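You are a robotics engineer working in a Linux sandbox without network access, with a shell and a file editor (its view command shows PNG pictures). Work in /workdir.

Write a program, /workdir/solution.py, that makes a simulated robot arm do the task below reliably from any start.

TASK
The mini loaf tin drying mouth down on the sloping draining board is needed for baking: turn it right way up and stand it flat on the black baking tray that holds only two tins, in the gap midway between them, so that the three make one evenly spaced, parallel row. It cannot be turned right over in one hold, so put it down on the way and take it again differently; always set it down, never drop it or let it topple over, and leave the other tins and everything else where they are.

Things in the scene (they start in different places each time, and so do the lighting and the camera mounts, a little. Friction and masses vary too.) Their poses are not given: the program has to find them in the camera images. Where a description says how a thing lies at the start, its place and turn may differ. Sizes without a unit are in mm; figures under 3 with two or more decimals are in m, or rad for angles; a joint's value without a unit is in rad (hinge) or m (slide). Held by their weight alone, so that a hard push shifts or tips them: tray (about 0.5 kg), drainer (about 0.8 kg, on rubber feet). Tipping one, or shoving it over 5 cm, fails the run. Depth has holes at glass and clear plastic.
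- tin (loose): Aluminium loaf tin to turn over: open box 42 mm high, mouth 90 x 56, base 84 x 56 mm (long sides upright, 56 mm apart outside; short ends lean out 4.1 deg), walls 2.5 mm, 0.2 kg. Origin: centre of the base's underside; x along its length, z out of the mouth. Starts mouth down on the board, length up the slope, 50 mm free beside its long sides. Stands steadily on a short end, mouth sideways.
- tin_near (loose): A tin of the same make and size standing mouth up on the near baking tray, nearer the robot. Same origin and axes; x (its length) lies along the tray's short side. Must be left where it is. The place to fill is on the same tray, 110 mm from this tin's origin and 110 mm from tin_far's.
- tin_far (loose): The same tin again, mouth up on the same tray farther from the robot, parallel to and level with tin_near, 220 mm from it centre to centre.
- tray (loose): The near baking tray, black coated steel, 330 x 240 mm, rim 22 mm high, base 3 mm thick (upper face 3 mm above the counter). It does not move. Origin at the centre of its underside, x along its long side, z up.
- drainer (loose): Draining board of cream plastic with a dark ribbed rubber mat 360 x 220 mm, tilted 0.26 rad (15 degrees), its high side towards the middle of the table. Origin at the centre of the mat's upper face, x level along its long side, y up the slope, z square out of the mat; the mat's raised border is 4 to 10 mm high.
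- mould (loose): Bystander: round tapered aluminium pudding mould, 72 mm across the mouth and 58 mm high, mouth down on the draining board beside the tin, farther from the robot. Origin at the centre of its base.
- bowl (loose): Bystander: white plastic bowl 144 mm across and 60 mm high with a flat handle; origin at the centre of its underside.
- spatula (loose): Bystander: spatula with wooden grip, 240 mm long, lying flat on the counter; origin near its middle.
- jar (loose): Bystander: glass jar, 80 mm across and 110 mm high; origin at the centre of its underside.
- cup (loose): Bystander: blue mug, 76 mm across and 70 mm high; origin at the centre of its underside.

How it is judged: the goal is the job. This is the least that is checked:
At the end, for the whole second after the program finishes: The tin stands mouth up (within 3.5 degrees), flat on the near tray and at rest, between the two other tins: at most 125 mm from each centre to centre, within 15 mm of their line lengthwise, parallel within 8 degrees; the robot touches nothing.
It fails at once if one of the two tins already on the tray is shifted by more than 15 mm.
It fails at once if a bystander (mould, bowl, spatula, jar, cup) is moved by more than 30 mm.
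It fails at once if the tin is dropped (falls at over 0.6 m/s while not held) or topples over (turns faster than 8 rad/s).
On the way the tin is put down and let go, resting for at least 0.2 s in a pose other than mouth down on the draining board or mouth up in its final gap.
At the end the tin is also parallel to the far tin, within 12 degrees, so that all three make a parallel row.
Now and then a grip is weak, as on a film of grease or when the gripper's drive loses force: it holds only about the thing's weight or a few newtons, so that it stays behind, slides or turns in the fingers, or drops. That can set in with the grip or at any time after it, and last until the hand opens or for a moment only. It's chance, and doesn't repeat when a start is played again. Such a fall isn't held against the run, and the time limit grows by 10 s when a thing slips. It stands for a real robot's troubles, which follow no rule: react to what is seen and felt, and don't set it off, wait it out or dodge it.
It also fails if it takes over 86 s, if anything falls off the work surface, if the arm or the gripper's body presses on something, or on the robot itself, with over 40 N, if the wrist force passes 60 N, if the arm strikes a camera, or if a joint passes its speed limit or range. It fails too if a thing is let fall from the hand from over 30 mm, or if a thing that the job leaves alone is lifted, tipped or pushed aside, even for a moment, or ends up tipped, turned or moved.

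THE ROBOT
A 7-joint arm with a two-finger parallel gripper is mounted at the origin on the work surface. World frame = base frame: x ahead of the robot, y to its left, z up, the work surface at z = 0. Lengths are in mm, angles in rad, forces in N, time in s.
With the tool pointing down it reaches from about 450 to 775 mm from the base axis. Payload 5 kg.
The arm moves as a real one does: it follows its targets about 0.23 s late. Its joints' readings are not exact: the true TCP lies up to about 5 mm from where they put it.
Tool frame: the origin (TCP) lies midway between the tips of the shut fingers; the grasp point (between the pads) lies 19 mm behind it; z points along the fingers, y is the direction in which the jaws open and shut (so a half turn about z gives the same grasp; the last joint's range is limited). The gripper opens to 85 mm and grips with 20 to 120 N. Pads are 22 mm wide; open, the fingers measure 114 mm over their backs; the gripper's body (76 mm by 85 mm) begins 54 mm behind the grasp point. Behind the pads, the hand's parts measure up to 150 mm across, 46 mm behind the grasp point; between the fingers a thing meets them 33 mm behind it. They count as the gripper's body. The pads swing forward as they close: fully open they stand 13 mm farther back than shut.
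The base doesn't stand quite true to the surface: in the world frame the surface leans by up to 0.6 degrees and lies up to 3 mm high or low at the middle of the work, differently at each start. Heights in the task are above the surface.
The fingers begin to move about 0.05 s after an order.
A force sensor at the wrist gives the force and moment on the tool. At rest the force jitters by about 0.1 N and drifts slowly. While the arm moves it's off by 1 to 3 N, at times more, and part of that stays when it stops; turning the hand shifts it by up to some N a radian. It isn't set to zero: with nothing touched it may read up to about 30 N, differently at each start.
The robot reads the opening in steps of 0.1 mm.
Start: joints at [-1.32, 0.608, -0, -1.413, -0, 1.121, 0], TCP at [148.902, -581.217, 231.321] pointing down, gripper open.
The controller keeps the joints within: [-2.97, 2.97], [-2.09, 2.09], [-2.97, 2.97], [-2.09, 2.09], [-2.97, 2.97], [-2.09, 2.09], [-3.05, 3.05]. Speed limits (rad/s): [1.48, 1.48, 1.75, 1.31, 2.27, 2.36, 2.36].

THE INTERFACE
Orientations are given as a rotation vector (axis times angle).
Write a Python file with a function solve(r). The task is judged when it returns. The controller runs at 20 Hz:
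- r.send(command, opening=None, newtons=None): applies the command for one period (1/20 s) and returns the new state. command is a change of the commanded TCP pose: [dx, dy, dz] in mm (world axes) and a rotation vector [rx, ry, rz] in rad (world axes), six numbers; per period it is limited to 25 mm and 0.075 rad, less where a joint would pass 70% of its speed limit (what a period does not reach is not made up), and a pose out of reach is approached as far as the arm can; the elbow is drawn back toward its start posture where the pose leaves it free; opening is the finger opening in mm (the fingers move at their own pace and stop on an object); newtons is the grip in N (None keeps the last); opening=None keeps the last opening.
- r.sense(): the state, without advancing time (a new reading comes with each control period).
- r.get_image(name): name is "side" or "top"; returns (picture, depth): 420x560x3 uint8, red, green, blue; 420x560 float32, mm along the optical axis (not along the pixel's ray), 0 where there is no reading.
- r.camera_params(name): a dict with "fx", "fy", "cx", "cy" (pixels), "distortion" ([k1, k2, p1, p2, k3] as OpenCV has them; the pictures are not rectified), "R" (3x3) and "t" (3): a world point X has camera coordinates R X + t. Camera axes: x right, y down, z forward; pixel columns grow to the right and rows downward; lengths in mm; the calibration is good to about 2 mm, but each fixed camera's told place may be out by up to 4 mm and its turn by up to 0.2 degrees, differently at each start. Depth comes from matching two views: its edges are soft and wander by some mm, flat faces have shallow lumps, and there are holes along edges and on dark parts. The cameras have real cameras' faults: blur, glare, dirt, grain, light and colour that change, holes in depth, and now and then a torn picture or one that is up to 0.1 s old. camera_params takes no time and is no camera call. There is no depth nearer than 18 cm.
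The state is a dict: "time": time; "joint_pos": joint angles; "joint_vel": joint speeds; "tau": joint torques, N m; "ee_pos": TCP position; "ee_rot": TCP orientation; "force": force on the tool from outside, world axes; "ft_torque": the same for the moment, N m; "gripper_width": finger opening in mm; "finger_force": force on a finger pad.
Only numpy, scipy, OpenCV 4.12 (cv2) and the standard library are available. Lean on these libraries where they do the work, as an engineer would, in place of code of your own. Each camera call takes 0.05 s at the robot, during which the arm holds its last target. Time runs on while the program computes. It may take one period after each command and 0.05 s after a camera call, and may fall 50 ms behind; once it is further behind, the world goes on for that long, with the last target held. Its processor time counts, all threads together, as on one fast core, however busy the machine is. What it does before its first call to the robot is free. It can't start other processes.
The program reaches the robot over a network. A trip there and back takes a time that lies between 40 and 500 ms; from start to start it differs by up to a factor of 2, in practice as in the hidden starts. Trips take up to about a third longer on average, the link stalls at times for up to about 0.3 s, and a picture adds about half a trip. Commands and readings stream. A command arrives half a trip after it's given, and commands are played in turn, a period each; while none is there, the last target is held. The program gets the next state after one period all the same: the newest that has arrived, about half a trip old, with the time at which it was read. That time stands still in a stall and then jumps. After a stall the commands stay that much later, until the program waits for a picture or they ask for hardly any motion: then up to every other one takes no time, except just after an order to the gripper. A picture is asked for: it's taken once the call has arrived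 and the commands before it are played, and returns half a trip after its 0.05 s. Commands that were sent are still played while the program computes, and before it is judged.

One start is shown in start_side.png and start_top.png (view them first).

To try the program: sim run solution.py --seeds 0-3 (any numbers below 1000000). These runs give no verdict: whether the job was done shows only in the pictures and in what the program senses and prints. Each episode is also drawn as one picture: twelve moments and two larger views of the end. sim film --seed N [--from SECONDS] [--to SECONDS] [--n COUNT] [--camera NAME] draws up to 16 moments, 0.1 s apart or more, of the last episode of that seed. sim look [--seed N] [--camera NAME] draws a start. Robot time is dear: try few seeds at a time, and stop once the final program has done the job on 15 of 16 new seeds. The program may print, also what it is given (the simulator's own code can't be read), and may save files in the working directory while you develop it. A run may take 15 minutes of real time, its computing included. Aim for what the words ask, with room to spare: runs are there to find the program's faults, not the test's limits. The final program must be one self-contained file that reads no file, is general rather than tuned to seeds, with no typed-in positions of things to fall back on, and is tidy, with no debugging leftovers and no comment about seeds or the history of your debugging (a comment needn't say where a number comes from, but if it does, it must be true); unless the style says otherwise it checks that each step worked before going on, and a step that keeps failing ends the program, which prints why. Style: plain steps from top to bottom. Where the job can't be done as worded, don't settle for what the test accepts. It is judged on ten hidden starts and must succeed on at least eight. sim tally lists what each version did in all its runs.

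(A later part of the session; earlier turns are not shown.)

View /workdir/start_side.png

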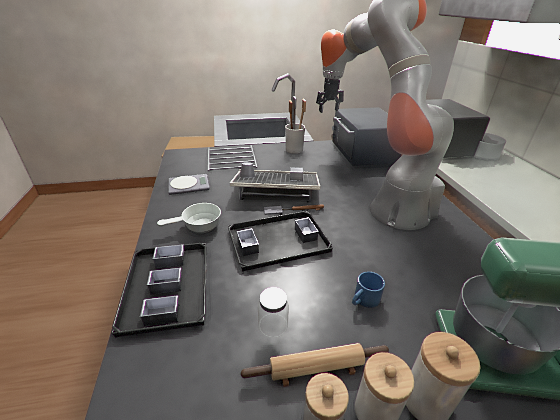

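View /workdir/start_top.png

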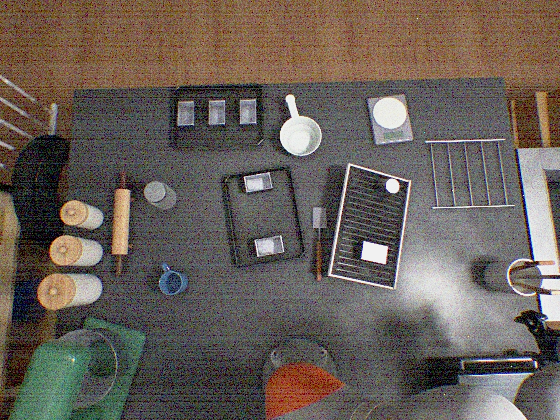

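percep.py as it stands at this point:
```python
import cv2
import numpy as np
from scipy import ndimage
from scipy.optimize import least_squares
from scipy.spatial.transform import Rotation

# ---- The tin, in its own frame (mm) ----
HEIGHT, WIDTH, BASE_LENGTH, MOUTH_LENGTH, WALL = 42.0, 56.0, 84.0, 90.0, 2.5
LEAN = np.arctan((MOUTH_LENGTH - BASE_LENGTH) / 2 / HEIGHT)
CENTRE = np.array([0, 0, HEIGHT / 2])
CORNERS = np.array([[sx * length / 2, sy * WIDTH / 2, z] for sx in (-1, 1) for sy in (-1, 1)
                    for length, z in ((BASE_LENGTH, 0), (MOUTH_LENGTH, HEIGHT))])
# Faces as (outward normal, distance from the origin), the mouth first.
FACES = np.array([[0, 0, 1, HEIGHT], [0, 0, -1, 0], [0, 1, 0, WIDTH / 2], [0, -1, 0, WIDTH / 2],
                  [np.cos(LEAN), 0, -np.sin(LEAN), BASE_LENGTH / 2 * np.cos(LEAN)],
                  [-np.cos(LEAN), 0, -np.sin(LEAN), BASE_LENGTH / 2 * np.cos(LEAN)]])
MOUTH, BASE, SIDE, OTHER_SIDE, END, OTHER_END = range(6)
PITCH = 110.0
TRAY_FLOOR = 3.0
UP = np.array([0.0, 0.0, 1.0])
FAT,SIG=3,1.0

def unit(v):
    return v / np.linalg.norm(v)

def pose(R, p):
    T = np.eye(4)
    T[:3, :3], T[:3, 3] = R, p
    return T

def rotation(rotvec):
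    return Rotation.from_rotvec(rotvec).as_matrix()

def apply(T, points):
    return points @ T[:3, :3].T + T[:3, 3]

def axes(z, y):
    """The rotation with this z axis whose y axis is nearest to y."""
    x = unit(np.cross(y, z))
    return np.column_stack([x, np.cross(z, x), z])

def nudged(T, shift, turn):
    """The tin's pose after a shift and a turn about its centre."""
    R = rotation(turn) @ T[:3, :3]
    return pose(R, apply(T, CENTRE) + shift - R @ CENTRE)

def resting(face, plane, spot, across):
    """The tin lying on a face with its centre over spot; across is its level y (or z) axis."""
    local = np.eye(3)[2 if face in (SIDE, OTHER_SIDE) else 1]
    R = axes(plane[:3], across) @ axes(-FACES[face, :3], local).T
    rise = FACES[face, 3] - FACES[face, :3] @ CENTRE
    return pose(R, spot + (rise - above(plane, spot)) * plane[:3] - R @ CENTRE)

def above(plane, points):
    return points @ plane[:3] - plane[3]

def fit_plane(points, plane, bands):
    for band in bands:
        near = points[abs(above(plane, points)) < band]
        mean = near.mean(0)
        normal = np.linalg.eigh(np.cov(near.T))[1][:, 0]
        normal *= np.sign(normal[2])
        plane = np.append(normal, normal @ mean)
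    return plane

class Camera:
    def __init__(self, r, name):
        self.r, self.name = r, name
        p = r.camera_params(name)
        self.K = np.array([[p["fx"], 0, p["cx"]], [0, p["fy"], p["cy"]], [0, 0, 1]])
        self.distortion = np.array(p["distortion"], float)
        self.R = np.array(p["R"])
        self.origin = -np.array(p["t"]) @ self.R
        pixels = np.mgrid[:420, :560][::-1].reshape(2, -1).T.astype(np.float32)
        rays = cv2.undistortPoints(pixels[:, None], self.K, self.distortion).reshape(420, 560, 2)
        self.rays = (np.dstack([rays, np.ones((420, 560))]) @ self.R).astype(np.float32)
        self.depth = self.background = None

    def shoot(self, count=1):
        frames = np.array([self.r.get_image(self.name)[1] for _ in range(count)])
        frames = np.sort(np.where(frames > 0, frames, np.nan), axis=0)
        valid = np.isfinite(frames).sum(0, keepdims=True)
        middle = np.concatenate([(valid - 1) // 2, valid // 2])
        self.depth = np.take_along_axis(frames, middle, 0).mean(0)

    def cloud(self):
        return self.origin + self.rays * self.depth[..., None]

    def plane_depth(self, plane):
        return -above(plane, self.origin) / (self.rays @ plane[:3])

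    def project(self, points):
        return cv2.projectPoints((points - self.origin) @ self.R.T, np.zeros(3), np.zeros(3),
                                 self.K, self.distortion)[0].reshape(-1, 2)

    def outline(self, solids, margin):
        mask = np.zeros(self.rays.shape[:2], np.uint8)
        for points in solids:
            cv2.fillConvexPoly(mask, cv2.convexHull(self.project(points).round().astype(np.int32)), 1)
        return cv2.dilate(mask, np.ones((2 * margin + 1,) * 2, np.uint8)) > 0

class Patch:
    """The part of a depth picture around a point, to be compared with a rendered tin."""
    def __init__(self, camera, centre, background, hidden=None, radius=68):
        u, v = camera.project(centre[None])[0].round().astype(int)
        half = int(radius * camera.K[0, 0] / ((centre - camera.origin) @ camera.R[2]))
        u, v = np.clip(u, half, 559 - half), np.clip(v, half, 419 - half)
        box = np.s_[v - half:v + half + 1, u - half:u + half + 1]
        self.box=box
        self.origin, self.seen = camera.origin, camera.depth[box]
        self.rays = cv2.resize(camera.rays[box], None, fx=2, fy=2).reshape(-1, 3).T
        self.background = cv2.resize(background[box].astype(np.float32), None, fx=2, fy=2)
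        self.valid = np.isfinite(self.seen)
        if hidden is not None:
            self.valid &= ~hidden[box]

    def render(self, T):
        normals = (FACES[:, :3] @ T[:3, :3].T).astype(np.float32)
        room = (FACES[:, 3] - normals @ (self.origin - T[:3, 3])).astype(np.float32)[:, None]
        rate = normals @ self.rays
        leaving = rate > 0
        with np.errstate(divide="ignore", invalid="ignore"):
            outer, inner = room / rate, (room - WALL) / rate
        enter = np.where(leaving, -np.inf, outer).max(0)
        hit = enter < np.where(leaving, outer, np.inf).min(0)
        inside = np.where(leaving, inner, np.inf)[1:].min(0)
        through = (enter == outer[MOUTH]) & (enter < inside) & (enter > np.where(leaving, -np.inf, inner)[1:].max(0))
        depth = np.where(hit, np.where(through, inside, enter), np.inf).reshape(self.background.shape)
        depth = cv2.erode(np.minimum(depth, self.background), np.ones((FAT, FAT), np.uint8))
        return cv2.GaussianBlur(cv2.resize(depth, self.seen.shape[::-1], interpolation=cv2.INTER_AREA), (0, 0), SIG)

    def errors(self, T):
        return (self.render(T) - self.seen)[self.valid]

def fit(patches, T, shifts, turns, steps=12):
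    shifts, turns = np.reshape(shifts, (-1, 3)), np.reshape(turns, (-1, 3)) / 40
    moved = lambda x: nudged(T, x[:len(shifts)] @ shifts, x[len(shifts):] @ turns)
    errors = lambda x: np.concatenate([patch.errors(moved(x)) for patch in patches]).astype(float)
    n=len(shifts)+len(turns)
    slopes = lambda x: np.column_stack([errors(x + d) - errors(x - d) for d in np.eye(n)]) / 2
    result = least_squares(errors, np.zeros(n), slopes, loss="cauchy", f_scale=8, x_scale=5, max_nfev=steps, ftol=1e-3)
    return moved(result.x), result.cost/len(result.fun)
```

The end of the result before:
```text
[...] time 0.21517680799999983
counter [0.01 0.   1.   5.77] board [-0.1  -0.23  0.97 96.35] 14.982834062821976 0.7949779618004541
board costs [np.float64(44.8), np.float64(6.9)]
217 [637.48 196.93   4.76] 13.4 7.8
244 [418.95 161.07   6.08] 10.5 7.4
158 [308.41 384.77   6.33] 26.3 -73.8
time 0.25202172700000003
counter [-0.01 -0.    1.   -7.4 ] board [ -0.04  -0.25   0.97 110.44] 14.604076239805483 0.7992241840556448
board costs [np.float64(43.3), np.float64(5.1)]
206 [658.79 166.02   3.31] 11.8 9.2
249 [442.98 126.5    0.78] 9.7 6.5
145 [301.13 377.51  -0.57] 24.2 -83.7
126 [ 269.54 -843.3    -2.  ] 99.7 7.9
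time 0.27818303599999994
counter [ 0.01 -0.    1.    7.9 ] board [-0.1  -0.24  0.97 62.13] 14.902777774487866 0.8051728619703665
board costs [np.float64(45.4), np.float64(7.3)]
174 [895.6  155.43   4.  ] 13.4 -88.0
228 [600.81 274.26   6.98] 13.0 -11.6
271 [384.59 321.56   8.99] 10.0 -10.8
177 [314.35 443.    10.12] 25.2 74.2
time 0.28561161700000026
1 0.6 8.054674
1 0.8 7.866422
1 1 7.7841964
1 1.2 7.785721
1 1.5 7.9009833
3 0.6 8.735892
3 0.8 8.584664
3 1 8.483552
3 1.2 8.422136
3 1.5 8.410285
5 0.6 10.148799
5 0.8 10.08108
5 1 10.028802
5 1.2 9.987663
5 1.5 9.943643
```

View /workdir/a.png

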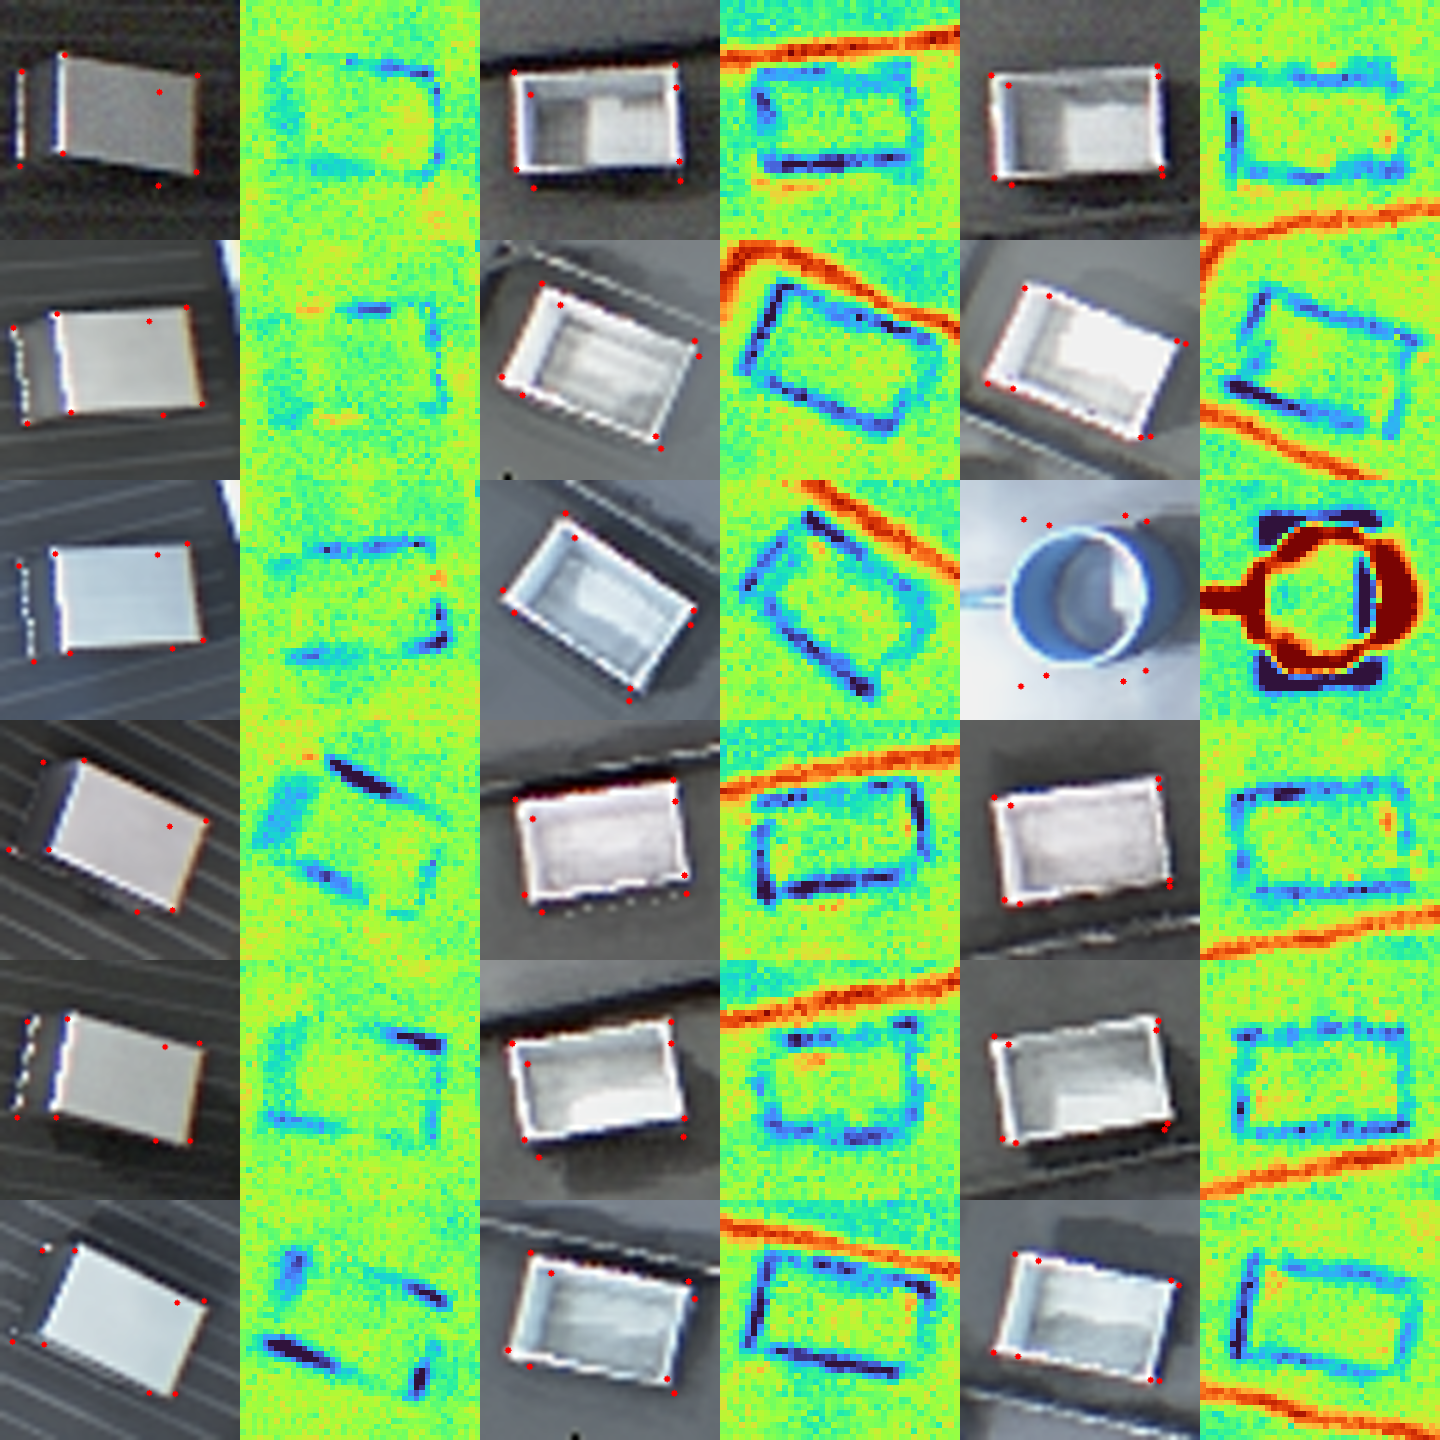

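```bash
cd /workdir; cat > solution.py <<'E'
"""Turn the loaf tin on the draining board right way up and stand it between the two on the tray.

The tin is gripped across its width, slantwise over one edge, turned a quarter and stood on a short
end in the gap. It is then gripped over the rim, turned another quarter and stood mouth up. Every
grip is chosen from the pose in which the tin is seen, so the same steps also recover from a slip.
Poses are 4x4 matrices in the frame of the top camera's calibration; lengths are in mm.
"""
from dataclasses import dataclass

import cv2
import numpy as np
from scipy import ndimage
from scipy.optimize import least_squares
from scipy.spatial.transform import Rotation

# The tin, in its own frame.
HEIGHT, WIDTH, BASE_LENGTH, MOUTH_LENGTH, WALL = 42.0, 56.0, 84.0, 90.0, 2.5
LEAN = np.arctan((MOUTH_LENGTH - BASE_LENGTH) / 2 / HEIGHT)
CENTRE = np.array([0, 0, HEIGHT / 2])
CORNERS = np.array([[sx * length / 2, sy * WIDTH / 2, z] for sx in (-1, 1) for sy in (-1, 1)
                    for length, z in ((BASE_LENGTH, 0), (MOUTH_LENGTH, HEIGHT))])
RADIUS = np.linalg.norm(CORNERS - CENTRE, axis=1).max()
MOUTH, BASE, SIDE, OTHER_SIDE, END, OTHER_END = range(6)
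FACES = np.array([  # outward normal, distance from the origin
    [0, 0, 1, HEIGHT], [0, 0, -1, 0], [0, 1, 0, WIDTH / 2], [0, -1, 0, WIDTH / 2],
    [np.cos(LEAN), 0, -np.sin(LEAN), BASE_LENGTH / 2 * np.cos(LEAN)],
    [-np.cos(LEAN), 0, -np.sin(LEAN), BASE_LENGTH / 2 * np.cos(LEAN)]])

# Grips in order of preference: grasp point, finger direction and jaw axis in the tin's frame, and
# the width held. Each keeps the tin less than 26 mm behind the grasp point, clear of the palm.
GRIPS = [
    ((0, 0, 26), (0, 0, -1), (0, 1, 0), WIDTH),             # straight over the mouth
    ((19, 0, 31.5), (-0.66, 0, -0.75), (0, 1, 0), WIDTH),   # over the rim of an end
    ((18, 0, 11.5), (-0.71, 0, 0.71), (0, 1, 0), WIDTH),    # over the base edge of an end
    ((25, 0, 20), (-1, 0, 0), (0, 1, 0), WIDTH),            # straight over an end
    ((29, 18, 21), (-0.71, -0.71, 0), (0, 0, 1), HEIGHT),   # across base and rim, if on its side
]

# The scene.
PITCH, TRAY_FLOOR, BOARD_TILT = 110.0, 3.0, 0.26
UP = np.array([0.0, 0.0, 1.0])
LEVEL = np.append(UP, 0)

# The robot.
PERIOD = 0.05
JOINT_RANGE = np.array([2.97, 2.09, 2.97, 2.09, 2.97, 2.09, 3.05])
JOINT_SPEED = np.array([1.48, 1.48, 1.75, 1.31, 2.27, 2.36, 2.36])
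JOINT_AXES = np.array([[0, 0, 1], [0, 1, 0], [0, 0, 1], [0, -1, 0], [0, 0, 1], [0, 1, 0], [0, 0, 1.0]])
LINKS = (360.0, 0.0, 420.0, 0.0, 400.0, 0.0, 299.3)
GRASP_POINT = np.array([0, 0, -19.0])
HAND = np.array([  # boxes in the tool frame: centre, half size
    [[0, 47, -30], [11, 10, 26]], [[0, -47, -30], [11, 10, 26]],    # fingers
    [[0, 0, -80], [18, 75, 25]],                                    # knuckles
    [[0, 0, -125], [38, 43, 52]],                                   # body
    [[0, 0, -200], [52, 52, 25]], [[0, 0, -300], [72, 72, 75]]])    # flange, wrist
OPEN, GRIP_FORCE = 85.0, 50.0

# Ways of working.
FAST, SLOW, CREEP, TURN_SPEED = 350.0, 70.0, 6.0, 1.0   # mm/s, mm/s, mm/s, rad/s
STAND_OFF, HOVER = 60.0, 14.0
TOUCH_FORCE, BUMP_FORCE = 3.0, 15.0
LEAST_PITCH = np.radians(28)    # of the fingers below the horizontal
TURNED = np.radians(6)          # a turn in the fingers that the cameras can tell from none
GOOD_FIT = 0.5
MOST_GRIPS = 6


class Failure(Exception):
    """A step that cannot be done."""


# ---------------------------------------------------------------- geometry

def unit(v):
    return np.asarray(v) / np.linalg.norm(v)


def pose(R, p):
    T = np.eye(4)
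    T[:3, :3], T[:3, 3] = R, p
    return T


def apply(T, points):
    return points @ T[:3, :3].T + T[:3, 3]


def shifted(T, shift):
    return pose(T[:3, :3], T[:3, 3] + shift)


def turned(T, rotvec, pivot):
    """T turned about a point of the world."""
    R = Rotation.from_rotvec(rotvec).as_matrix()
    return pose(R @ T[:3, :3], pivot + R @ (T[:3, 3] - pivot))


def turn_between(A, B):
    return Rotation.from_matrix(B[:3, :3] @ A[:3, :3].T).as_rotvec()


def difference(A, B):
    return np.append(B[:3, 3] - A[:3, 3], turn_between(A, B))


def angle(a, b):
    return np.arccos(np.clip(unit(a) @ unit(b), -1, 1))


def axes(z, y):
    """The rotation with this z axis whose y axis is nearest to y."""
    x = unit(np.cross(y, z))
    return np.column_stack([x, np.cross(unit(z), x), unit(z)])


def above(plane, points):
    return points @ plane[:3] - plane[3]


def fit_plane(points, plane, bands):
    """Refit a plane (upward normal, distance) to the points in ever narrower bands around it."""
    for band in bands:
        near = points[abs(above(plane, points)) < band]
        if len(near) < 20:
            break
        normal = np.linalg.eigh(np.cov(near.T))[1][:, 0]
        normal *= np.sign(normal[2])
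        plane = np.append(normal, normal @ near.mean(0))
    return plane


def resting(face, plane, spot, across):
    """The tin lying on a face over a spot, its width (its height, if on its side) along `across`."""
    level_axis = np.eye(3)[2 if face in (SIDE, OTHER_SIDE) else 1]
    R = axes(plane[:3], across) @ axes(-FACES[face, :3], level_axis).T
    rise = -above(FACES[face], CENTRE) - above(plane, spot)
    return pose(R, spot + rise * plane[:3] - R @ CENTRE)


def lowest_face(tin):
    return np.argmin(FACES[:, :3] @ tin[2, :3])


def hand_boxes(hand):
    signs = np.array(list(np.ndindex(2, 2, 2))) * 2 - 1
    return [apply(hand, centre + signs * half) for centre, half in HAND]


def has_room(hand, points):
    """Whether the hand points down enough and is clear of the points, but for a few stray ones."""
    if -hand[2, 2] < np.sin(LEAST_PITCH):
        return False
    local = apply(np.linalg.inv(hand), points)
    return sum((abs(local - centre) < half + 2).all(1).sum() for centre, half in HAND) < 6


# ---------------------------------------------------------------- the arm

def kinematics(q):
    """The TCP pose and its Jacobian."""
    R, p, origins, directions = np.eye(3), np.zeros(3), [], []
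    for axis, step, link in zip(JOINT_AXES, Rotation.from_rotvec(JOINT_AXES * q[:, None]).as_matrix(), LINKS):
        origins.append(p)
        directions.append(R @ axis)
        R = R @ step
        p = p + R[:, 2] * link
    return pose(R * [-1, -1, 1], p), np.hstack([np.cross(directions, p - origins), directions]).T


def sample_path(start, legs, pivot, slowing=1.0):
    """A pose per period through legs of (pose, speed), with corners and ends rounded off.

    The pivot, a point of the tool frame, moves along straight lines while the hand turns.
    """
    rows = [np.append(apply(start, pivot), np.zeros(3))]
    for T, speed in legs:
        goal = np.append(apply(T, pivot), turn_between(start, T))
        shift, turn = np.linalg.norm((goal - rows[-1]).reshape(2, 3), axis=1)
        periods = int(slowing * max(shift / speed, turn / TURN_SPEED) / PERIOD) + 1
        rows += list(np.linspace(rows[-1], goal, periods + 1)[1:])
    window = np.hanning(11)
    rows = np.pad(rows, ((4, 5), (0, 0)), mode="edge")
    rows = ndimage.convolve1d(rows, window / window.sum(), axis=0, mode="nearest")
    turns = Rotation.from_rotvec(rows[:, 3:]).as_matrix() @ start[:3, :3]
    return [pose(R, row[:3] - R @ pivot) for R, row in zip(turns, rows)]


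class Arm:
    def __init__(self, r):
        self.r = r
        self.state = r.sense()
        self.posture = np.array(self.state["joint_pos"])
        self.offset = np.zeros(3)   # from where the joints put the hand to where the camera sees it
        self.hand = self.home = self.measured()
        self.held_width = None

    def measured(self):
        R = Rotation.from_rotvec(self.state["ee_rot"]).as_matrix()
        return pose(R, self.state["ee_pos"] + self.offset)

    def correct_offset(self, shift):
        self.offset = self.offset + shift
        self.hand = shifted(self.hand, shift)

    def send(self, hand, **gripper):
        self.state = self.r.send(difference(self.hand, hand), **gripper)
        self.hand = hand

    def holding(self):
        return self.held_width is not None and abs(self.state["gripper_width"] - self.held_width) < 4

    def lost(self):
        return self.held_width is not None and not self.holding()

    def foresee(self, path, stride=3):
        """Follow a path as the controller would: is it in range, and at what share of the speed limits?"""
        q, share = np.array(self.state["joint_pos"]), 0.0
        for hand in path[::stride]:
            before = q
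            for _ in range(2):
                T, J = kinematics(q)
                inverse = np.linalg.pinv(J)
                pull = 0.05 * (self.posture - q)
                q = q + inverse @ (difference(T, hand) - J @ pull) + pull
            if (abs(q) > JOINT_RANGE - 0.04).any() or q[3] > -0.3:
                return False, share
            share = max(share, (abs(q - before) / JOINT_SPEED).max() / (stride * PERIOD))
        return share < 2.0, share

    def can_follow(self, legs, pivot=GRASP_POINT):
        return self.foresee(sample_path(self.hand, legs, pivot))[0]

    def move(self, legs, pivot=GRASP_POINT, force_limit=np.inf):
        """Follow the legs and come to rest. Stops short, with False, on a bump or a lost tin."""
        share = self.foresee(sample_path(self.hand, legs, pivot))[1]
        path = sample_path(self.hand, legs, pivot, np.clip(share / 0.55, 1, 4))
        force = np.array(self.state["force"])
        for index, hand in enumerate(path):
            self.send(hand)
            if np.linalg.norm(self.state["force"] - force) > force_limit:
                for back in path[max(index - 14, 0):index][::-1]:
                    self.send(back)
                break
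            if self.lost():
                for ahead in np.cumsum([1, 1, 0, 1, 0, 0, 1]):
                    self.send(path[min(index + ahead, len(path) - 1)])
                break
        self.settle()
        return self.hand is path[-1] and not self.lost()

    def settle(self):
        """Wait until the readings show the arm at rest, and take up any motion that was cut short."""
        calm = 0
        for count in range(60):
            time = self.state["time"]
            self.send(self.hand)
            shift, turn = np.linalg.norm(difference(self.measured(), self.hand).reshape(2, 3), axis=1)
            still = abs(np.array(self.state["joint_vel"])).max() < 0.015
            if self.state["time"] > time:
                calm = calm + 1 if still else 0
            if calm >= 1 and shift < 1.0 and turn < 0.01:
                return
            if calm >= 12:
                break
        if shift > 3.0 or turn > 0.02:
            self.hand = self.measured()

    def set_fingers(self, opening):
        """Order an opening and wait until the fingers have moved and stopped."""
        first, steady = self.state["gripper_width"], 0
        for count in range(60):
            last = self.state
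            self.send(self.hand, opening=opening, newtons=GRIP_FORCE)
            width = self.state["gripper_width"]
            if abs(width - opening) < 1.5:
                return
            if self.state["time"] > last["time"]:
                steady = steady + 1 if abs(width - last["gripper_width"]) < 0.25 else 0
            if steady >= 3 and (abs(width - first) > 2 or count > 20):
                return

    def grip(self, width):
        self.set_fingers(0.0)
        self.held_width = width
        return self.holding()

    def let_go(self):
        self.held_width = None
        self.set_fingers(OPEN)

    def lower_until_touch(self, travel):
        """Creep down until the wrist feels support, then go back to the height where it began to."""
        top, forces = self.hand, []
        for _ in range(4):
            self.send(top)
            forces.append(self.state["force"][2])
        while top[2, 3] - self.hand[2, 3] < travel and self.holding():
            time = self.state["time"]
            self.send(shifted(self.hand, -UP * CREEP * PERIOD))
            if self.state["time"] == time:
                self.send(self.hand)
            if self.state["force"][2] - np.median(forces[-30:]) > TOUCH_FORCE:
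                self.send(shifted(self.hand, UP * (self.measured()[2, 3] - self.hand[2, 3])))
                self.settle()
                return True
            forces.append(self.state["force"][2])
        return False


# ---------------------------------------------------------------- the cameras

class Camera:
    def __init__(self, r, name):
        self.r, self.name = r, name
        p = r.camera_params(name)
        self.K = np.array([[p["fx"], 0, p["cx"]], [0, p["fy"], p["cy"]], [0, 0, 1]])
        self.distortion = np.array(p["distortion"], float)
        self.R = np.array(p["R"])
        self.origin = -np.array(p["t"]) @ self.R
        pixels = np.mgrid[:420, :560][::-1].reshape(2, -1).T.astype(np.float32)
        rays = cv2.undistortPoints(pixels[:, None], self.K, self.distortion).reshape(420, 560, 2)
        self.rays = (np.dstack([rays, np.ones((420, 560))]) @ self.R).astype(np.float32)
        self.depth = None
        self.background = None  # the depth of the scene without the tin

    def shoot(self, count=1):
        """Take the median of some depth pictures; NaN where none has a reading."""
        frames = np.array([self.r.get_image(self.name)[1] for _ in range(count)])
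        frames = np.sort(np.where(frames > 0, frames, np.nan), axis=0)
        readings = np.isfinite(frames).sum(0, keepdims=True)
        self.depth = np.take_along_axis(frames, np.concatenate([(readings - 1) // 2, readings // 2]), 0).mean(0)

    def cloud(self, depth):
        return self.origin + self.rays * depth[..., None]

    def plane_depth(self, plane):
        return (-above(plane, self.origin) / (self.rays @ plane[:3])).astype(np.float32)

    def project(self, points):
        local = (points - self.origin) @ self.R.T
        return cv2.projectPoints(local, np.zeros(3), np.zeros(3), self.K, self.distortion)[0][:, 0]

    def outline(self, solids, margin):
        """The pixels that convex solids cover, grown by a margin."""
        mask = np.zeros(self.rays.shape[:2], np.uint8)
        for corners in solids:
            cv2.fillConvexPoly(mask, cv2.convexHull(self.project(corners).round().astype(np.int32)), 1)
        return cv2.dilate(mask, np.ones((2 * margin + 1,) * 2, np.uint8)) > 0

    def keep_background(self, tin, board):
        depth = np.where(self.outline([apply(tin, CORNERS)], 4), self.plane_depth(board), self.depth)
        holes = np.isnan(depth).astype(np.uint8)
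        nearest = ndimage.distance_transform_edt(holes, return_distances=False, return_indices=True)
        self.background = cv2.medianBlur(depth[tuple(nearest)].astype(np.float32), 3)


class Patch:
    """The part of a depth picture around a point, to be compared with a rendered tin."""

    def __init__(self, camera, centre, background, hidden=None, radius=70.0):
        half = int(radius * camera.K[0, 0] / ((centre - camera.origin) @ camera.R[2]))
        u, v = np.clip(camera.project(centre[None])[0].astype(int), half, (559 - half, 419 - half))
        self.box = box = np.s_[v - half:v + half + 1, u - half:u + half + 1]
        self.origin, self.seen = camera.origin, camera.depth[box]
        self.rays = cv2.resize(camera.rays[box], None, fx=2, fy=2).reshape(-1, 3).T.copy()
        self.background = cv2.resize(background[box], None, fx=2, fy=2)
        self.valid = np.isfinite(self.seen) & (True if hidden is None else ~hidden[box])

    def render(self, tin):
        """Cast rays at the hollow tin, and fatten and soften its edges as the depth camera does."""
        normals = (FACES[:, :3] @ tin[:3, :3].T).astype(np.float32)
        distances = (FACES[:, 3] - normals @ (self.origin - tin[:3, 3])).astype(np.float32)[:, None]
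        rates = normals @ self.rays
        rates[rates == 0] = 1e-9
        outer, inner = distances / rates, (distances - WALL) / rates
        entry = np.where(rates < 0, outer, -np.inf).max(0)
        hit = entry < np.where(rates > 0, outer, np.inf).min(0)
        inner_entry = np.where(rates < 0, inner, -np.inf)[1:].max(0)
        inner_exit = np.where(rates > 0, inner, np.inf)[1:].min(0)
        into_mouth = (entry == outer[MOUTH]) & (inner_entry < entry) & (entry < inner_exit)
        depth = np.where(hit, np.where(into_mouth, inner_exit, entry), np.inf)
        depth = np.minimum(depth.reshape(self.background.shape), self.background)
        depth = 0.4 * depth + 0.6 * cv2.erode(depth, None)
        return cv2.GaussianBlur(cv2.resize(depth, self.seen.shape, interpolation=cv2.INTER_AREA), (0, 0), 1.0)

    def errors(self, tin):
        return (self.render(tin) - self.seen)[self.valid].astype(float)


def misfit(patches, tin):
    """The robust depth error with the tin at this pose, as a share of the error with no tin at all."""
    def cost(T):
        return sum(np.log1p((patch.errors(T) / 8) ** 2).sum() for patch in patches)
    return cost(tin) / (cost(shifted(tin, -1000 * UP)) + 1e-6)


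def fit_tin(patches, tin, shifts, turns):
    """Improve a pose by shifts along and turns about the given axes."""
    shifts, turns = np.reshape(shifts, (-1, 3)), np.reshape(turns, (-1, 3)) / 40
    steps = np.eye(len(shifts) + len(turns))

    def moved(x):
        return shifted(turned(tin, x[len(shifts):] @ turns, apply(tin, CENTRE)), x[:len(shifts)] @ shifts)

    def errors(x):
        return np.concatenate([patch.errors(moved(x)) for patch in patches])

    def slopes(x):
        return np.column_stack([errors(x + step) - errors(x - step) for step in steps]) / 2

    if sum(patch.valid.sum() for patch in patches) < 50:
        return tin
    return moved(least_squares(errors, np.zeros(len(steps)), slopes, loss="cauchy", f_scale=8,
                               x_scale=5, max_nfev=12, ftol=1e-3).x)


def best_fit(patches, guesses, shifts, turns, tries=1):
    """The best pose found from the most promising guesses, and its misfit."""
    guesses = sorted(guesses, key=lambda tin: misfit(patches, tin))[:tries]
    fits = [fit_tin(patches, tin, shifts, turns) for tin in guesses]
    return min(((tin, misfit(patches, tin)) for tin in fits), key=lambda result: result[1])


def headings(count):
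    return [np.array([np.cos(a), np.sin(a), 0]) for a in np.arange(count) * 2 * np.pi / count]


def blobs(mask, least):
    """The connected parts of a mask that have at least so many pixels, largest first."""
    labels, _ = ndimage.label(mask)
    sizes = np.bincount(labels.ravel())
    return [labels == i for i in np.argsort(-sizes) if i > 0 and sizes[i] >= least]


def within_reach(points):
    distance = np.hypot(points[..., 0], points[..., 1])
    return (distance > 220) & (distance < 900) & (points[..., 0] > 100) & (abs(points[..., 2] - 70) < 100)


# ---------------------------------------------------------------- finding things

@dataclass
class Scene:
    top: Camera
    side: Camera
    board: np.ndarray   # plane of the draining mat
    floor: np.ndarray   # plane of the tray's floor
    gap: np.ndarray     # point midway between the two tins
    row: np.ndarray     # direction from one tin to the other
    points: np.ndarray  # everything that is in the hand's way, without the tin


def find_tin_on_board(top, counter):
    """The plane of the sloping board, and the thing on it that looks most like the upturned tin."""
    cloud = top.cloud(top.depth)
    for region in blobs(within_reach(cloud) & (above(counter, cloud) > 22), 2000):
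        board = fit_plane(cloud[region], LEVEL, (200, 20, 10, 6))
        if abs(angle(board[:3], counter[:3]) - BOARD_TILT) > 0.06:
            continue
        found = []
        for lump in blobs(region & (above(board, cloud) > 25), 100):
            spot = cloud[lump].mean(0)
            guesses = [resting(MOUTH, board, spot, across) for across in headings(24)[:12]]
            found.append(best_fit([Patch(top, spot, top.plane_depth(board))], guesses,
                                  guesses[0][:3, :2].T, board[:3]))
        tin, error = min(found, key=lambda result: result[1], default=(None, np.inf))
        print("DBG board", [round(e, 2) for _, e in found])
        if error < GOOD_FIT:
            return board, tin
    raise Failure("no upturned tin is seen on a sloping board")


def find_tray_tins(top, floor):
    """The two upright tins that stand two pitches apart with nothing between them."""
    cell = 3.0
    grid = np.stack(np.meshgrid(np.arange(200, 900, cell), np.arange(-600, 700, cell), HEIGHT * 0.7), -1)[:, :, 0]
    pixels = top.project(grid[::4, ::4].reshape(-1, 3)).reshape(*grid[::4, ::4].shape[:2], 2).astype(np.float32)
    rows, columns = np.indices(grid.shape[:2], np.float32) / 4
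    pixels = cv2.remap(pixels, columns, rows, cv2.INTER_LINEAR, borderMode=cv2.BORDER_REPLICATE)
    heights = cv2.medianBlur(np.nan_to_num(above(floor, top.cloud(top.depth))).astype(np.float32), 3)
    heights = cv2.remap(heights.clip(-5, 60), pixels, None, cv2.INTER_LINEAR)

    x, y = np.meshgrid(*[np.arange(-18, 19) * cell] * 2)
    directions, scores = headings(36)[:18], []
    for c, s, _ in directions:
        from_wall = np.maximum(abs(c * x + s * y) - (WIDTH - WALL) / 2, abs(c * y - s * x) - BASE_LENGTH / 2)
        walls = np.exp(-(from_wall / 6) ** 2).astype(np.float32)
        scores.append(np.pad(cv2.matchTemplate(heights, walls, cv2.TM_CCOEFF_NORMED), 18))
    score, direction = np.max(scores, 0), np.argmax(scores, 0)
    peaks = list(zip(*np.nonzero((score == ndimage.maximum_filter(score, 17)) & (score > 0.45))))

    pairs = []
    for i, a in enumerate(peaks):
        for b in peaks[:i]:
            line, (v, u) = grid[a] - grid[b], np.add(a, b) // 2
            parallel = all(abs(unit(line) @ directions[direction[peak]]) > 0.95 for peak in (a, b))
            empty = np.percentile(heights[v - 12:v + 13, u - 12:u + 13], 95) < 12
            if abs(np.linalg.norm(line) - 2 * PITCH) < 15 and parallel and empty:
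                pairs.append((score[a] + score[b], a, b))
    print("DBG peaks", [(grid[p][:2].tolist(), round(float(score[p]), 2)) for p in peaks], len(pairs))
    if not pairs:
        raise Failure("no two tins with a gap between them are seen")
    _, a, b = max(pairs)
    return [fit_tin([Patch(top, grid[peak], top.plane_depth(floor))],
                    resting(BASE, floor, grid[peak], grid[a] - grid[b]), np.eye(3)[:2], [])
            for peak in (a, b)]


def survey(top, side):
    """Measure the scene and find the tin, with the arm out of the way."""
    top.shoot(3)
    side.shoot(2)
    cloud = top.cloud(top.depth)
    points = cloud[within_reach(cloud)]
    counter = fit_plane(points[::4], LEVEL, (15, 8, 5))
    board, tin = find_tin_on_board(top, counter)
    floor = counter + [0, 0, 0, TRAY_FLOOR]
    pair = find_tray_tins(top, floor)
    gap = (pair[0][:3, 3] + pair[1][:3, 3]) / 2
    floor[3] += np.median(above(floor, points[np.linalg.norm(points - gap, axis=1) < 65]))
    pair = [shifted(T, -above(floor, gap) * UP) for T in pair]

    # Bring the side camera into the top camera's frame, by the two tins that both of them see.
    seen = [fit_tin([Patch(side, apply(T, CENTRE), side.plane_depth(floor))], T, np.eye(3), []) for T in pair]
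    shift = np.mean([T[:3, 3] - S[:3, 3] for T, S in zip(pair, seen)], 0)
    print("DBG side shift", [(T[:3, 3] - S[:3, 3]).round(1) for T, S in zip(pair, seen)])
    side.origin = side.origin + shift.clip(-12, 12)

    for camera in (top, side):
        camera.keep_background(tin, board)
    cloud = top.cloud(top.background)[::2, ::2]
    near = (np.hypot(cloud[..., 0], cloud[..., 1]) > 220) & (cloud[..., 0] > 200) & (abs(cloud[..., 2] - 130) < 150)
    row = unit(pair[0][:3, 3] - pair[1][:3, 3])
    return Scene(top, side, board, floor, gap, row, cloud[near]), tin


def patches_around(scene, arm, centre, radius=70.0):
    return [Patch(camera, centre, camera.background, camera.outline(hand_boxes(arm.hand), 2), radius)
            for camera in (scene.top, scene.side)]


def look_in_hand(scene, arm, expected):
    """Where the held tin is, or None. It may have slid, and turned about the jaw axis."""
    scene.top.shoot()
    scene.side.shoot()
    jaw, grasp_point = arm.hand[:3, 1], apply(arm.hand, GRASP_POINT)
    patches = patches_around(scene, arm, apply(expected, CENTRE), 80.0)
    tin, error = best_fit(patches, [expected], np.eye(3), jaw)
    print("DBG in hand", round(arm.state["time"], 1), round(error, 2), (apply(tin, CENTRE) - apply(expected, CENTRE)).round(1), np.degrees(turn_between(expected, tin) @ jaw).round(1))
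    if error > GOOD_FIT * 0.7 or np.linalg.norm(turn_between(expected, tin)) > TURNED:
        guesses = [shifted(turned(expected, jaw * turn, grasp_point), -UP * slide)
                   for turn in np.radians(np.arange(-100, 101, 12.5)) for slide in (0, 12, 24)]
        tin, error = best_fit(patches, [tin] + guesses, np.eye(3), jaw, tries=3)
        print("DBG  again", round(error, 2), (apply(tin, CENTRE) - apply(expected, CENTRE)).round(1), np.degrees(turn_between(expected, tin) @ jaw).round(1))
    return tin if error < 0.75 else None


def look_at_tin(scene, arm, expected):
    """Where the tin is if it rests about as it was put down, otherwise None."""
    scene.top.shoot()
    scene.side.shoot()
    patches = patches_around(scene, arm, apply(expected, CENTRE))
    tin, error = best_fit(patches, [expected], np.eye(3)[:2], UP)
    print("DBG at rest", round(arm.state["time"], 1), round(error, 2), (apply(tin, CENTRE) - apply(expected, CENTRE)).round(1), np.degrees(turn_between(expected, tin)[2]).round(1))
    return tin if error < GOOD_FIT else None


def search_for_tin(scene, arm):
    """Find the tin wherever and however it lies, as the thing that is not in the background."""
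    top = scene.top
    top.shoot(2)
    scene.side.shoot()
    cloud = top.cloud(top.depth)
    new = (top.background - top.depth > 12) & within_reach(cloud) & ~top.outline(hand_boxes(arm.hand), 4)
    found = []
    for lump in blobs(ndimage.binary_closing(new, iterations=3), 80)[:2]:
        spot = np.mean(np.percentile(cloud[lump & new], (5, 95), axis=0), 0)
        under = scene.points[np.linalg.norm((scene.points - spot)[:, :2], axis=1) < 45]
        if len(under) == 0:
            continue
        plane = min((scene.floor, scene.board), key=lambda plane: np.median(abs(above(plane, under))))
        plane = plane + [0, 0, 0, np.median(above(plane, under))]
        patches = patches_around(scene, arm, spot)
        fits = [best_fit(patches, [resting(face, plane, spot, across) for across in headings(18)],
                         axes(plane[:3], [0, 1, 0])[:, :2].T, plane[:3]) for face in (MOUTH, BASE, SIDE, END)]
        flat = min(fits, key=lambda result: result[1])
        leaning = best_fit(patches, [flat[0]], np.eye(3), np.eye(3))
        print("DBG search", spot.round(), [round(e, 2) for _, e in fits], round(leaning[1], 2), np.degrees(np.linalg.norm(turn_between(flat[0], leaning[0]))).round())
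        found.append(leaning if leaning[1] < 0.8 * flat[1] else flat)
    tin, error = min(found, key=lambda result: result[1], default=(None, np.inf))
    return tin if error < GOOD_FIT else None


# ---------------------------------------------------------------- planning

def highest_along(points, a, b, half_width):
    """The height of the highest thing beside the way from a to b."""
    way, relative = (b - a)[:2], (points - a)[:, :2]
    along = np.clip(relative @ way / (way @ way + 1e-6), 0, 1)
    beside = np.linalg.norm(relative - along[:, None] * way, axis=1) < half_width
    return np.max(points[beside, 2], initial=0)


def at_height(hand, pivot, height):
    return shifted(hand, UP * max(height - apply(hand, pivot)[2], 0))


def backed_off(hand):
    return shifted(hand, -STAND_OFF * hand[:3, 2])


def way_with_empty_hand(scene, arm, goal, tin=None):
    points = scene.points if tin is None else np.vstack([scene.points, apply(tin, CORNERS)])
    height = highest_along(points, arm.hand[:3, 3], goal[:3, 3], 100) + 55
    return [(at_height(arm.hand, GRASP_POINT, height), FAST / 2),
            (at_height(goal, GRASP_POINT, height), FAST), (goal, FAST / 2)]


def way_with_tin(scene, arm, in_hand, goal):
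    """Up, over and down, no higher than the turning tin needs; and the pivot to turn about."""
    pivot = apply(in_hand, CENTRE)
    height = highest_along(scene.points, apply(arm.hand, pivot), apply(goal, pivot), RADIUS + 10) + RADIUS + 18
    return [(at_height(arm.hand, pivot, height), SLOW), (at_height(goal, pivot, height), FAST * 0.7), (goal, SLOW)], pivot


def choose_grip(scene, arm, tin):
    """The most useful grip that the arm can reach, and the width it holds."""
    for point, direction, jaw, width in GRIPS:
        hands = []
        for mirror in ([1, 1, 1], [-1, 1, 1], [1, -1, 1], [-1, -1, 1])[:4 if point[1] else 2 if point[0] else 1]:
            for sign in (1, -1):
                R = axes(np.multiply(direction, mirror), sign * np.array(jaw))
                hands.append(tin @ pose(R, np.multiply(point, mirror) - R @ GRASP_POINT))
        hands.sort(key=lambda hand: hand[2, 2] + 0.05 * np.linalg.norm(turn_between(arm.hand, hand)))
        for hand in hands:
            if has_room(hand, scene.points) and has_room(backed_off(hand), scene.points):
                if arm.can_follow(way_with_empty_hand(scene, arm, backed_off(hand), tin) + [(hand, FAST)]):
                    return hand, width
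    raise Failure("the tin lies where no grip reaches it")


def choose_place(scene, arm, in_hand):
    """The pose in the gap, as near to mouth up as this hold allows, in which to put the tin down."""
    crosswise = np.cross(UP, scene.row)
    for faces, across in (([BASE], scene.row), ([END, OTHER_END], scene.row),
                          ([END, OTHER_END], crosswise), ([MOUTH], scene.row), ([SIDE, OTHER_SIDE], scene.row)):
        places = [resting(face, scene.floor, scene.gap, sign * across) for face in faces for sign in (1, -1)]
        places.sort(key=lambda place: np.linalg.norm(turn_between(arm.hand @ in_hand, place)))
        for place in places:
            hand = place @ np.linalg.inv(in_hand)
            if has_room(shifted(hand, 4 * UP), scene.points):
                legs, pivot = way_with_tin(scene, arm, in_hand, hand)
                if arm.can_follow(legs + [(backed_off(hand), FAST)], pivot):
                    return place
    raise Failure("the arm cannot put the tin down in the gap from this hold")


# ---------------------------------------------------------------- the steps

def pick_up(scene, arm, tin):
    """Grip the tin. Returns its pose in the tool frame, or None if the grip missed."""
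    hand, width = choose_grip(scene, arm, tin)
    arm.move(way_with_empty_hand(scene, arm, backed_off(hand), tin))
    near = shifted(hand, -14 * hand[:3, 2])
    if not arm.move([(near, SLOW), (hand, SLOW / 3)], force_limit=BUMP_FORCE):
        print("The hand bumped into something on its way to the tin.")
        return None
    if not arm.grip(width):
        print(f"The fingers closed to {arm.state['gripper_width']:.0f} mm, not to {width:.0f} mm.")
        return None
    in_hand = np.linalg.inv(hand) @ tin
    return in_hand


def put_down(scene, arm, in_hand):
    """Turn the tin and lower it into the gap until it touches. Returns its pose, or None if it is lost."""
    for _ in range(3):
        place = choose_place(scene, arm, in_hand)
        hover = shifted(place, HOVER * UP)
        if not arm.move(*way_with_tin(scene, arm, in_hand, hover @ np.linalg.inv(in_hand))):
            return None
        seen = look_in_hand(scene, arm, arm.hand @ in_hand)
        if seen is None:
            return None
        if np.linalg.norm(turn_between(hover, seen)) < TURNED:
            break
        print("The tin has turned in the fingers.")
        in_hand = np.linalg.inv(arm.hand) @ seen

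    # The jaws centre the tin, so what is seen of it along their axis is an error of calibration.
    jaw = arm.hand[:3, 1]
    arm.correct_offset(jaw * (jaw @ (apply(seen, CENTRE) - arm.hand[:3, 3])))
    shift = apply(place, CENTRE) - apply(seen, CENTRE)
    arm.move([(shifted(arm.hand, shift + 7 * UP), SLOW)], force_limit=BUMP_FORCE)
    z0 = arm.hand[2, 3]
    if not arm.lower_until_touch(20):
        return None
    print("DBG touch", round(arm.state["time"], 1), round(z0 - arm.hand[2, 3] - 7, 1))
    look_in_hand(scene, arm, place)
    return place


def let_go_and_look(scene, arm, expected):
    """Open, back away and find the tin: where it was put, else anywhere, else with the arm aside."""
    arm.let_go()
    arm.move([(backed_off(arm.hand), SLOW * 1.5)], force_limit=BUMP_FORCE)
    tin = None if expected is None else look_at_tin(scene, arm, expected)
    if tin is None:
        tin = search_for_tin(scene, arm)
    if tin is None:
        arm.move(way_with_empty_hand(scene, arm, arm.home))
        tin = search_for_tin(scene, arm)
    if tin is None:
        raise Failure("the tin is nowhere to be seen")
    return tin


def stands_in_row(scene, tin):
    return (angle(tin[:3, 2], scene.floor[:3]) < np.radians(3)
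            and np.linalg.norm((tin[:3, 3] - scene.gap)[:2]) < 8
            and abs(tin[:3, 1] @ scene.row) > np.cos(np.radians(6)))


def solve(r):
    arm = Arm(r)
    try:
        scene, tin = survey(Camera(r, "top"), Camera(r, "side"))
        print("DBG tin", tin[:3, 3].round(), "gap", scene.gap.round(), scene.row.round(2))
        for _ in range(MOST_GRIPS):
            in_hand = pick_up(scene, arm, tin)
            place = None if in_hand is None else put_down(scene, arm, in_hand)
            tin = let_go_and_look(scene, arm, place)
            if stands_in_row(scene, tin):
                print("Done: the tin stands mouth up in the row.")
                return
        raise Failure(f"the tin is not in its place after {MOST_GRIPS} grips")
    except Failure as failure:
        print(f"Stopped: {failure}.")
E
cat > offline.py <<'E'
import pickle,glob,time,sys
from solution import *
np.set_printoptions(linewidth=250,precision=2,suppress=True)
class Fake:
    def __init__(s,f): s.d=pickle.load(open(f,'rb')); s.k=0
    def camera_params(s,n): return s.d[n+'_p']
    def get_image(s,n): s.k+=1; return s.d[n][s.k%5]
    def sense(s): return s.d['state']
if __name__=='__main__':
  for f in sorted(glob.glob('data/cap*')):
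    r=Fake(f);t=time.process_time();arm=Arm(r)
    cams=Camera(r,'top'),Camera(r,'side');t1=time.process_time()
    scene,tin=survey(*cams);t2=time.process_time()
    hand,w=choose_grip(scene,arm,tin)
    print(difference(kinematics(arm.posture)[0],arm.hand),t1-t,t2-t1,time.process_time()-t2,hand[:3,2],hand[:3,1],len(scene.points))
E
OMP_NUM_THREADS=1 python offline.py
```

```text
DBG board [np.float64(0.1), np.float64(0.81)]
DBG peaks [([515.0, -519.0], 0.46), ([584.0, -519.0], 0.55), ([737.0, -516.0], 0.57), ([827.0, -87.0], 0.45), ([323.0, -60.0], 0.46), ([446.0, 114.0], 0.47), ([614.0, 117.0], 0.49), ([461.0, 204.0], 0.83), ([680.0, 222.0], 0.76), ([443.0, 270.0], 0.5), ([548.0, 285.0], 0.49), ([830.0, 387.0], 0.49), ([317.0, 399.0], 0.48)] 1
DBG side shift [array([-0.6, -2.7,  7.7]), array([-2.9, -2.9,  5.3])]
[-0.   0.  -0.1  0.  -0.   0. ] 0.06666666999999993 0.3245752620000001 0.02448982700000002 [-0.06 -0.5  -0.86] [-1.    0.07  0.03] 27147
DBG board [np.float64(0.11), np.float64(0.88)]
DBG peaks [([581.0, -519.0], 0.47), ([647.0, -519.0], 0.48), ([686.0, -519.0], 0.51), ([734.0, -516.0], 0.55), ([350.0, -51.0], 0.45), ([548.0, 114.0], 0.63), ([500.0, 132.0], 0.46), ([464.0, 147.0], 0.47), ([335.0, 204.0], 0.47), ([596.0, 222.0], 0.87), ([332.0, 240.0], 0.48), ([389.0, 306.0], 0.77), ([491.0, 327.0], 0.5), ([407.0, 369.0], 0.49), ([833.0, 393.0], 0.45), ([287.0, 417.0], 0.53)] 1
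DBG side shift [array([ 3.9, -0.7,  3.9]), array([5. , 0.1, 3.5])]
[ 0.  -0.  -0.1  0.  -0.   0. ] 0.07204792700000007 0.40771789699999994 0.0298881339999999 [ 0.04 -0.5  -0.87] [-1.   -0.09  0.  ] 28164
DBG board [np.float64(0.14), np.float64(0.9)]
DBG peaks [([725.0, -516.0], 0.5), ([338.0, -417.0], 0.45), ([332.0, 0.0], 0.46), ([632.0, 114.0], 0.85), ([470.0, 129.0], 0.48), ([695.0, 171.0], 0.57), ([401.0, 189.0], 0.45), ([452.0, 243.0], 0.75), ([581.0, 264.0], 0.49), ([482.0, 315.0], 0.45), ([290.0, 426.0], 0.52)] 1
DBG side shift [array([1.4, 2.5, 1.4]), array([-1.3,  1.8,  0.6])]
[ 0.   0.  -0.1  0.  -0.   0. ] 0.08192451299999992 0.43424441 0.10852866699999986 [-0.1   0.86 -0.5 ] [-1.   -0.09  0.04] 27164
DBG board [np.float64(0.16), np.float64(0.86)]
DBG peaks [([743.0, -510.0], 0.53), ([401.0, 30.0], 0.46), ([554.0, 105.0], 0.47), ([419.0, 162.0], 0.85), ([638.0, 198.0], 0.79), ([755.0, 258.0], 0.48), ([512.0, 273.0], 0.46), ([542.0, 279.0], 0.46), ([635.0, 282.0], 0.55), ([305.0, 381.0], 0.46)] 1
DBG side shift [array([-2.4,  5.1,  8.4]), array([-1.6,  3.3,  6.1])]
[ 0.   0.  -0.1  0.  -0.   0. ] 0.06507039800000003 0.4140549629999999 0.028752333000000352 [-0.19 -0.47 -0.86] [-0.92  0.38 -0.  ] 26531
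DBG board [np.float64(0.11), np.float64(0.87)]
DBG peaks [([578.0, -522.0], 0.64), ([746.0, -516.0], 0.47), ([572.0, 69.0], 0.45), ([443.0, 126.0], 0.83), ([824.0, 126.0], 0.45), ([659.0, 168.0], 0.82), ([548.0, 243.0], 0.53), ([665.0, 252.0], 0.55)] 1
DBG side shift [array([ 0.3, -2.8, -2.3]), array([ 1.9, -2.8, -2.8])]
[ 0.   0.  -0.1  0.  -0.   0. ] 0.07071606100000016 0.38926215799999975 0.03016911500000008 [-0.09 -0.5  -0.86] [-0.99  0.17  0.  ] 27155
DBG board [np.float64(0.18), np.float64(0.92)]
DBG peaks [([794.0, -522.0], 0.47), ([614.0, -510.0], 0.53), ([686.0, -510.0], 0.56), ([257.0, -480.0], 0.49), ([599.0, 192.0], 0.52), ([467.0, 207.0], 0.45), ([344.0, 252.0], 0.46), ([602.0, 276.0], 0.84), ([386.0, 324.0], 0.81), ([482.0, 387.0], 0.48), ([305.0, 447.0], 0.47)] 1
DBG side shift [array([-2.2,  8.9,  9.8]), array([-1. ,  9.7,  8.6])]
[-0.   0.  -0.1  0.  -0.   0. ] 0.062293153999999795 0.40760032199999996 0.03085302400000023 [-0.19 -0.46 -0.87] [-0.93  0.38 -0.  ] 26746
```

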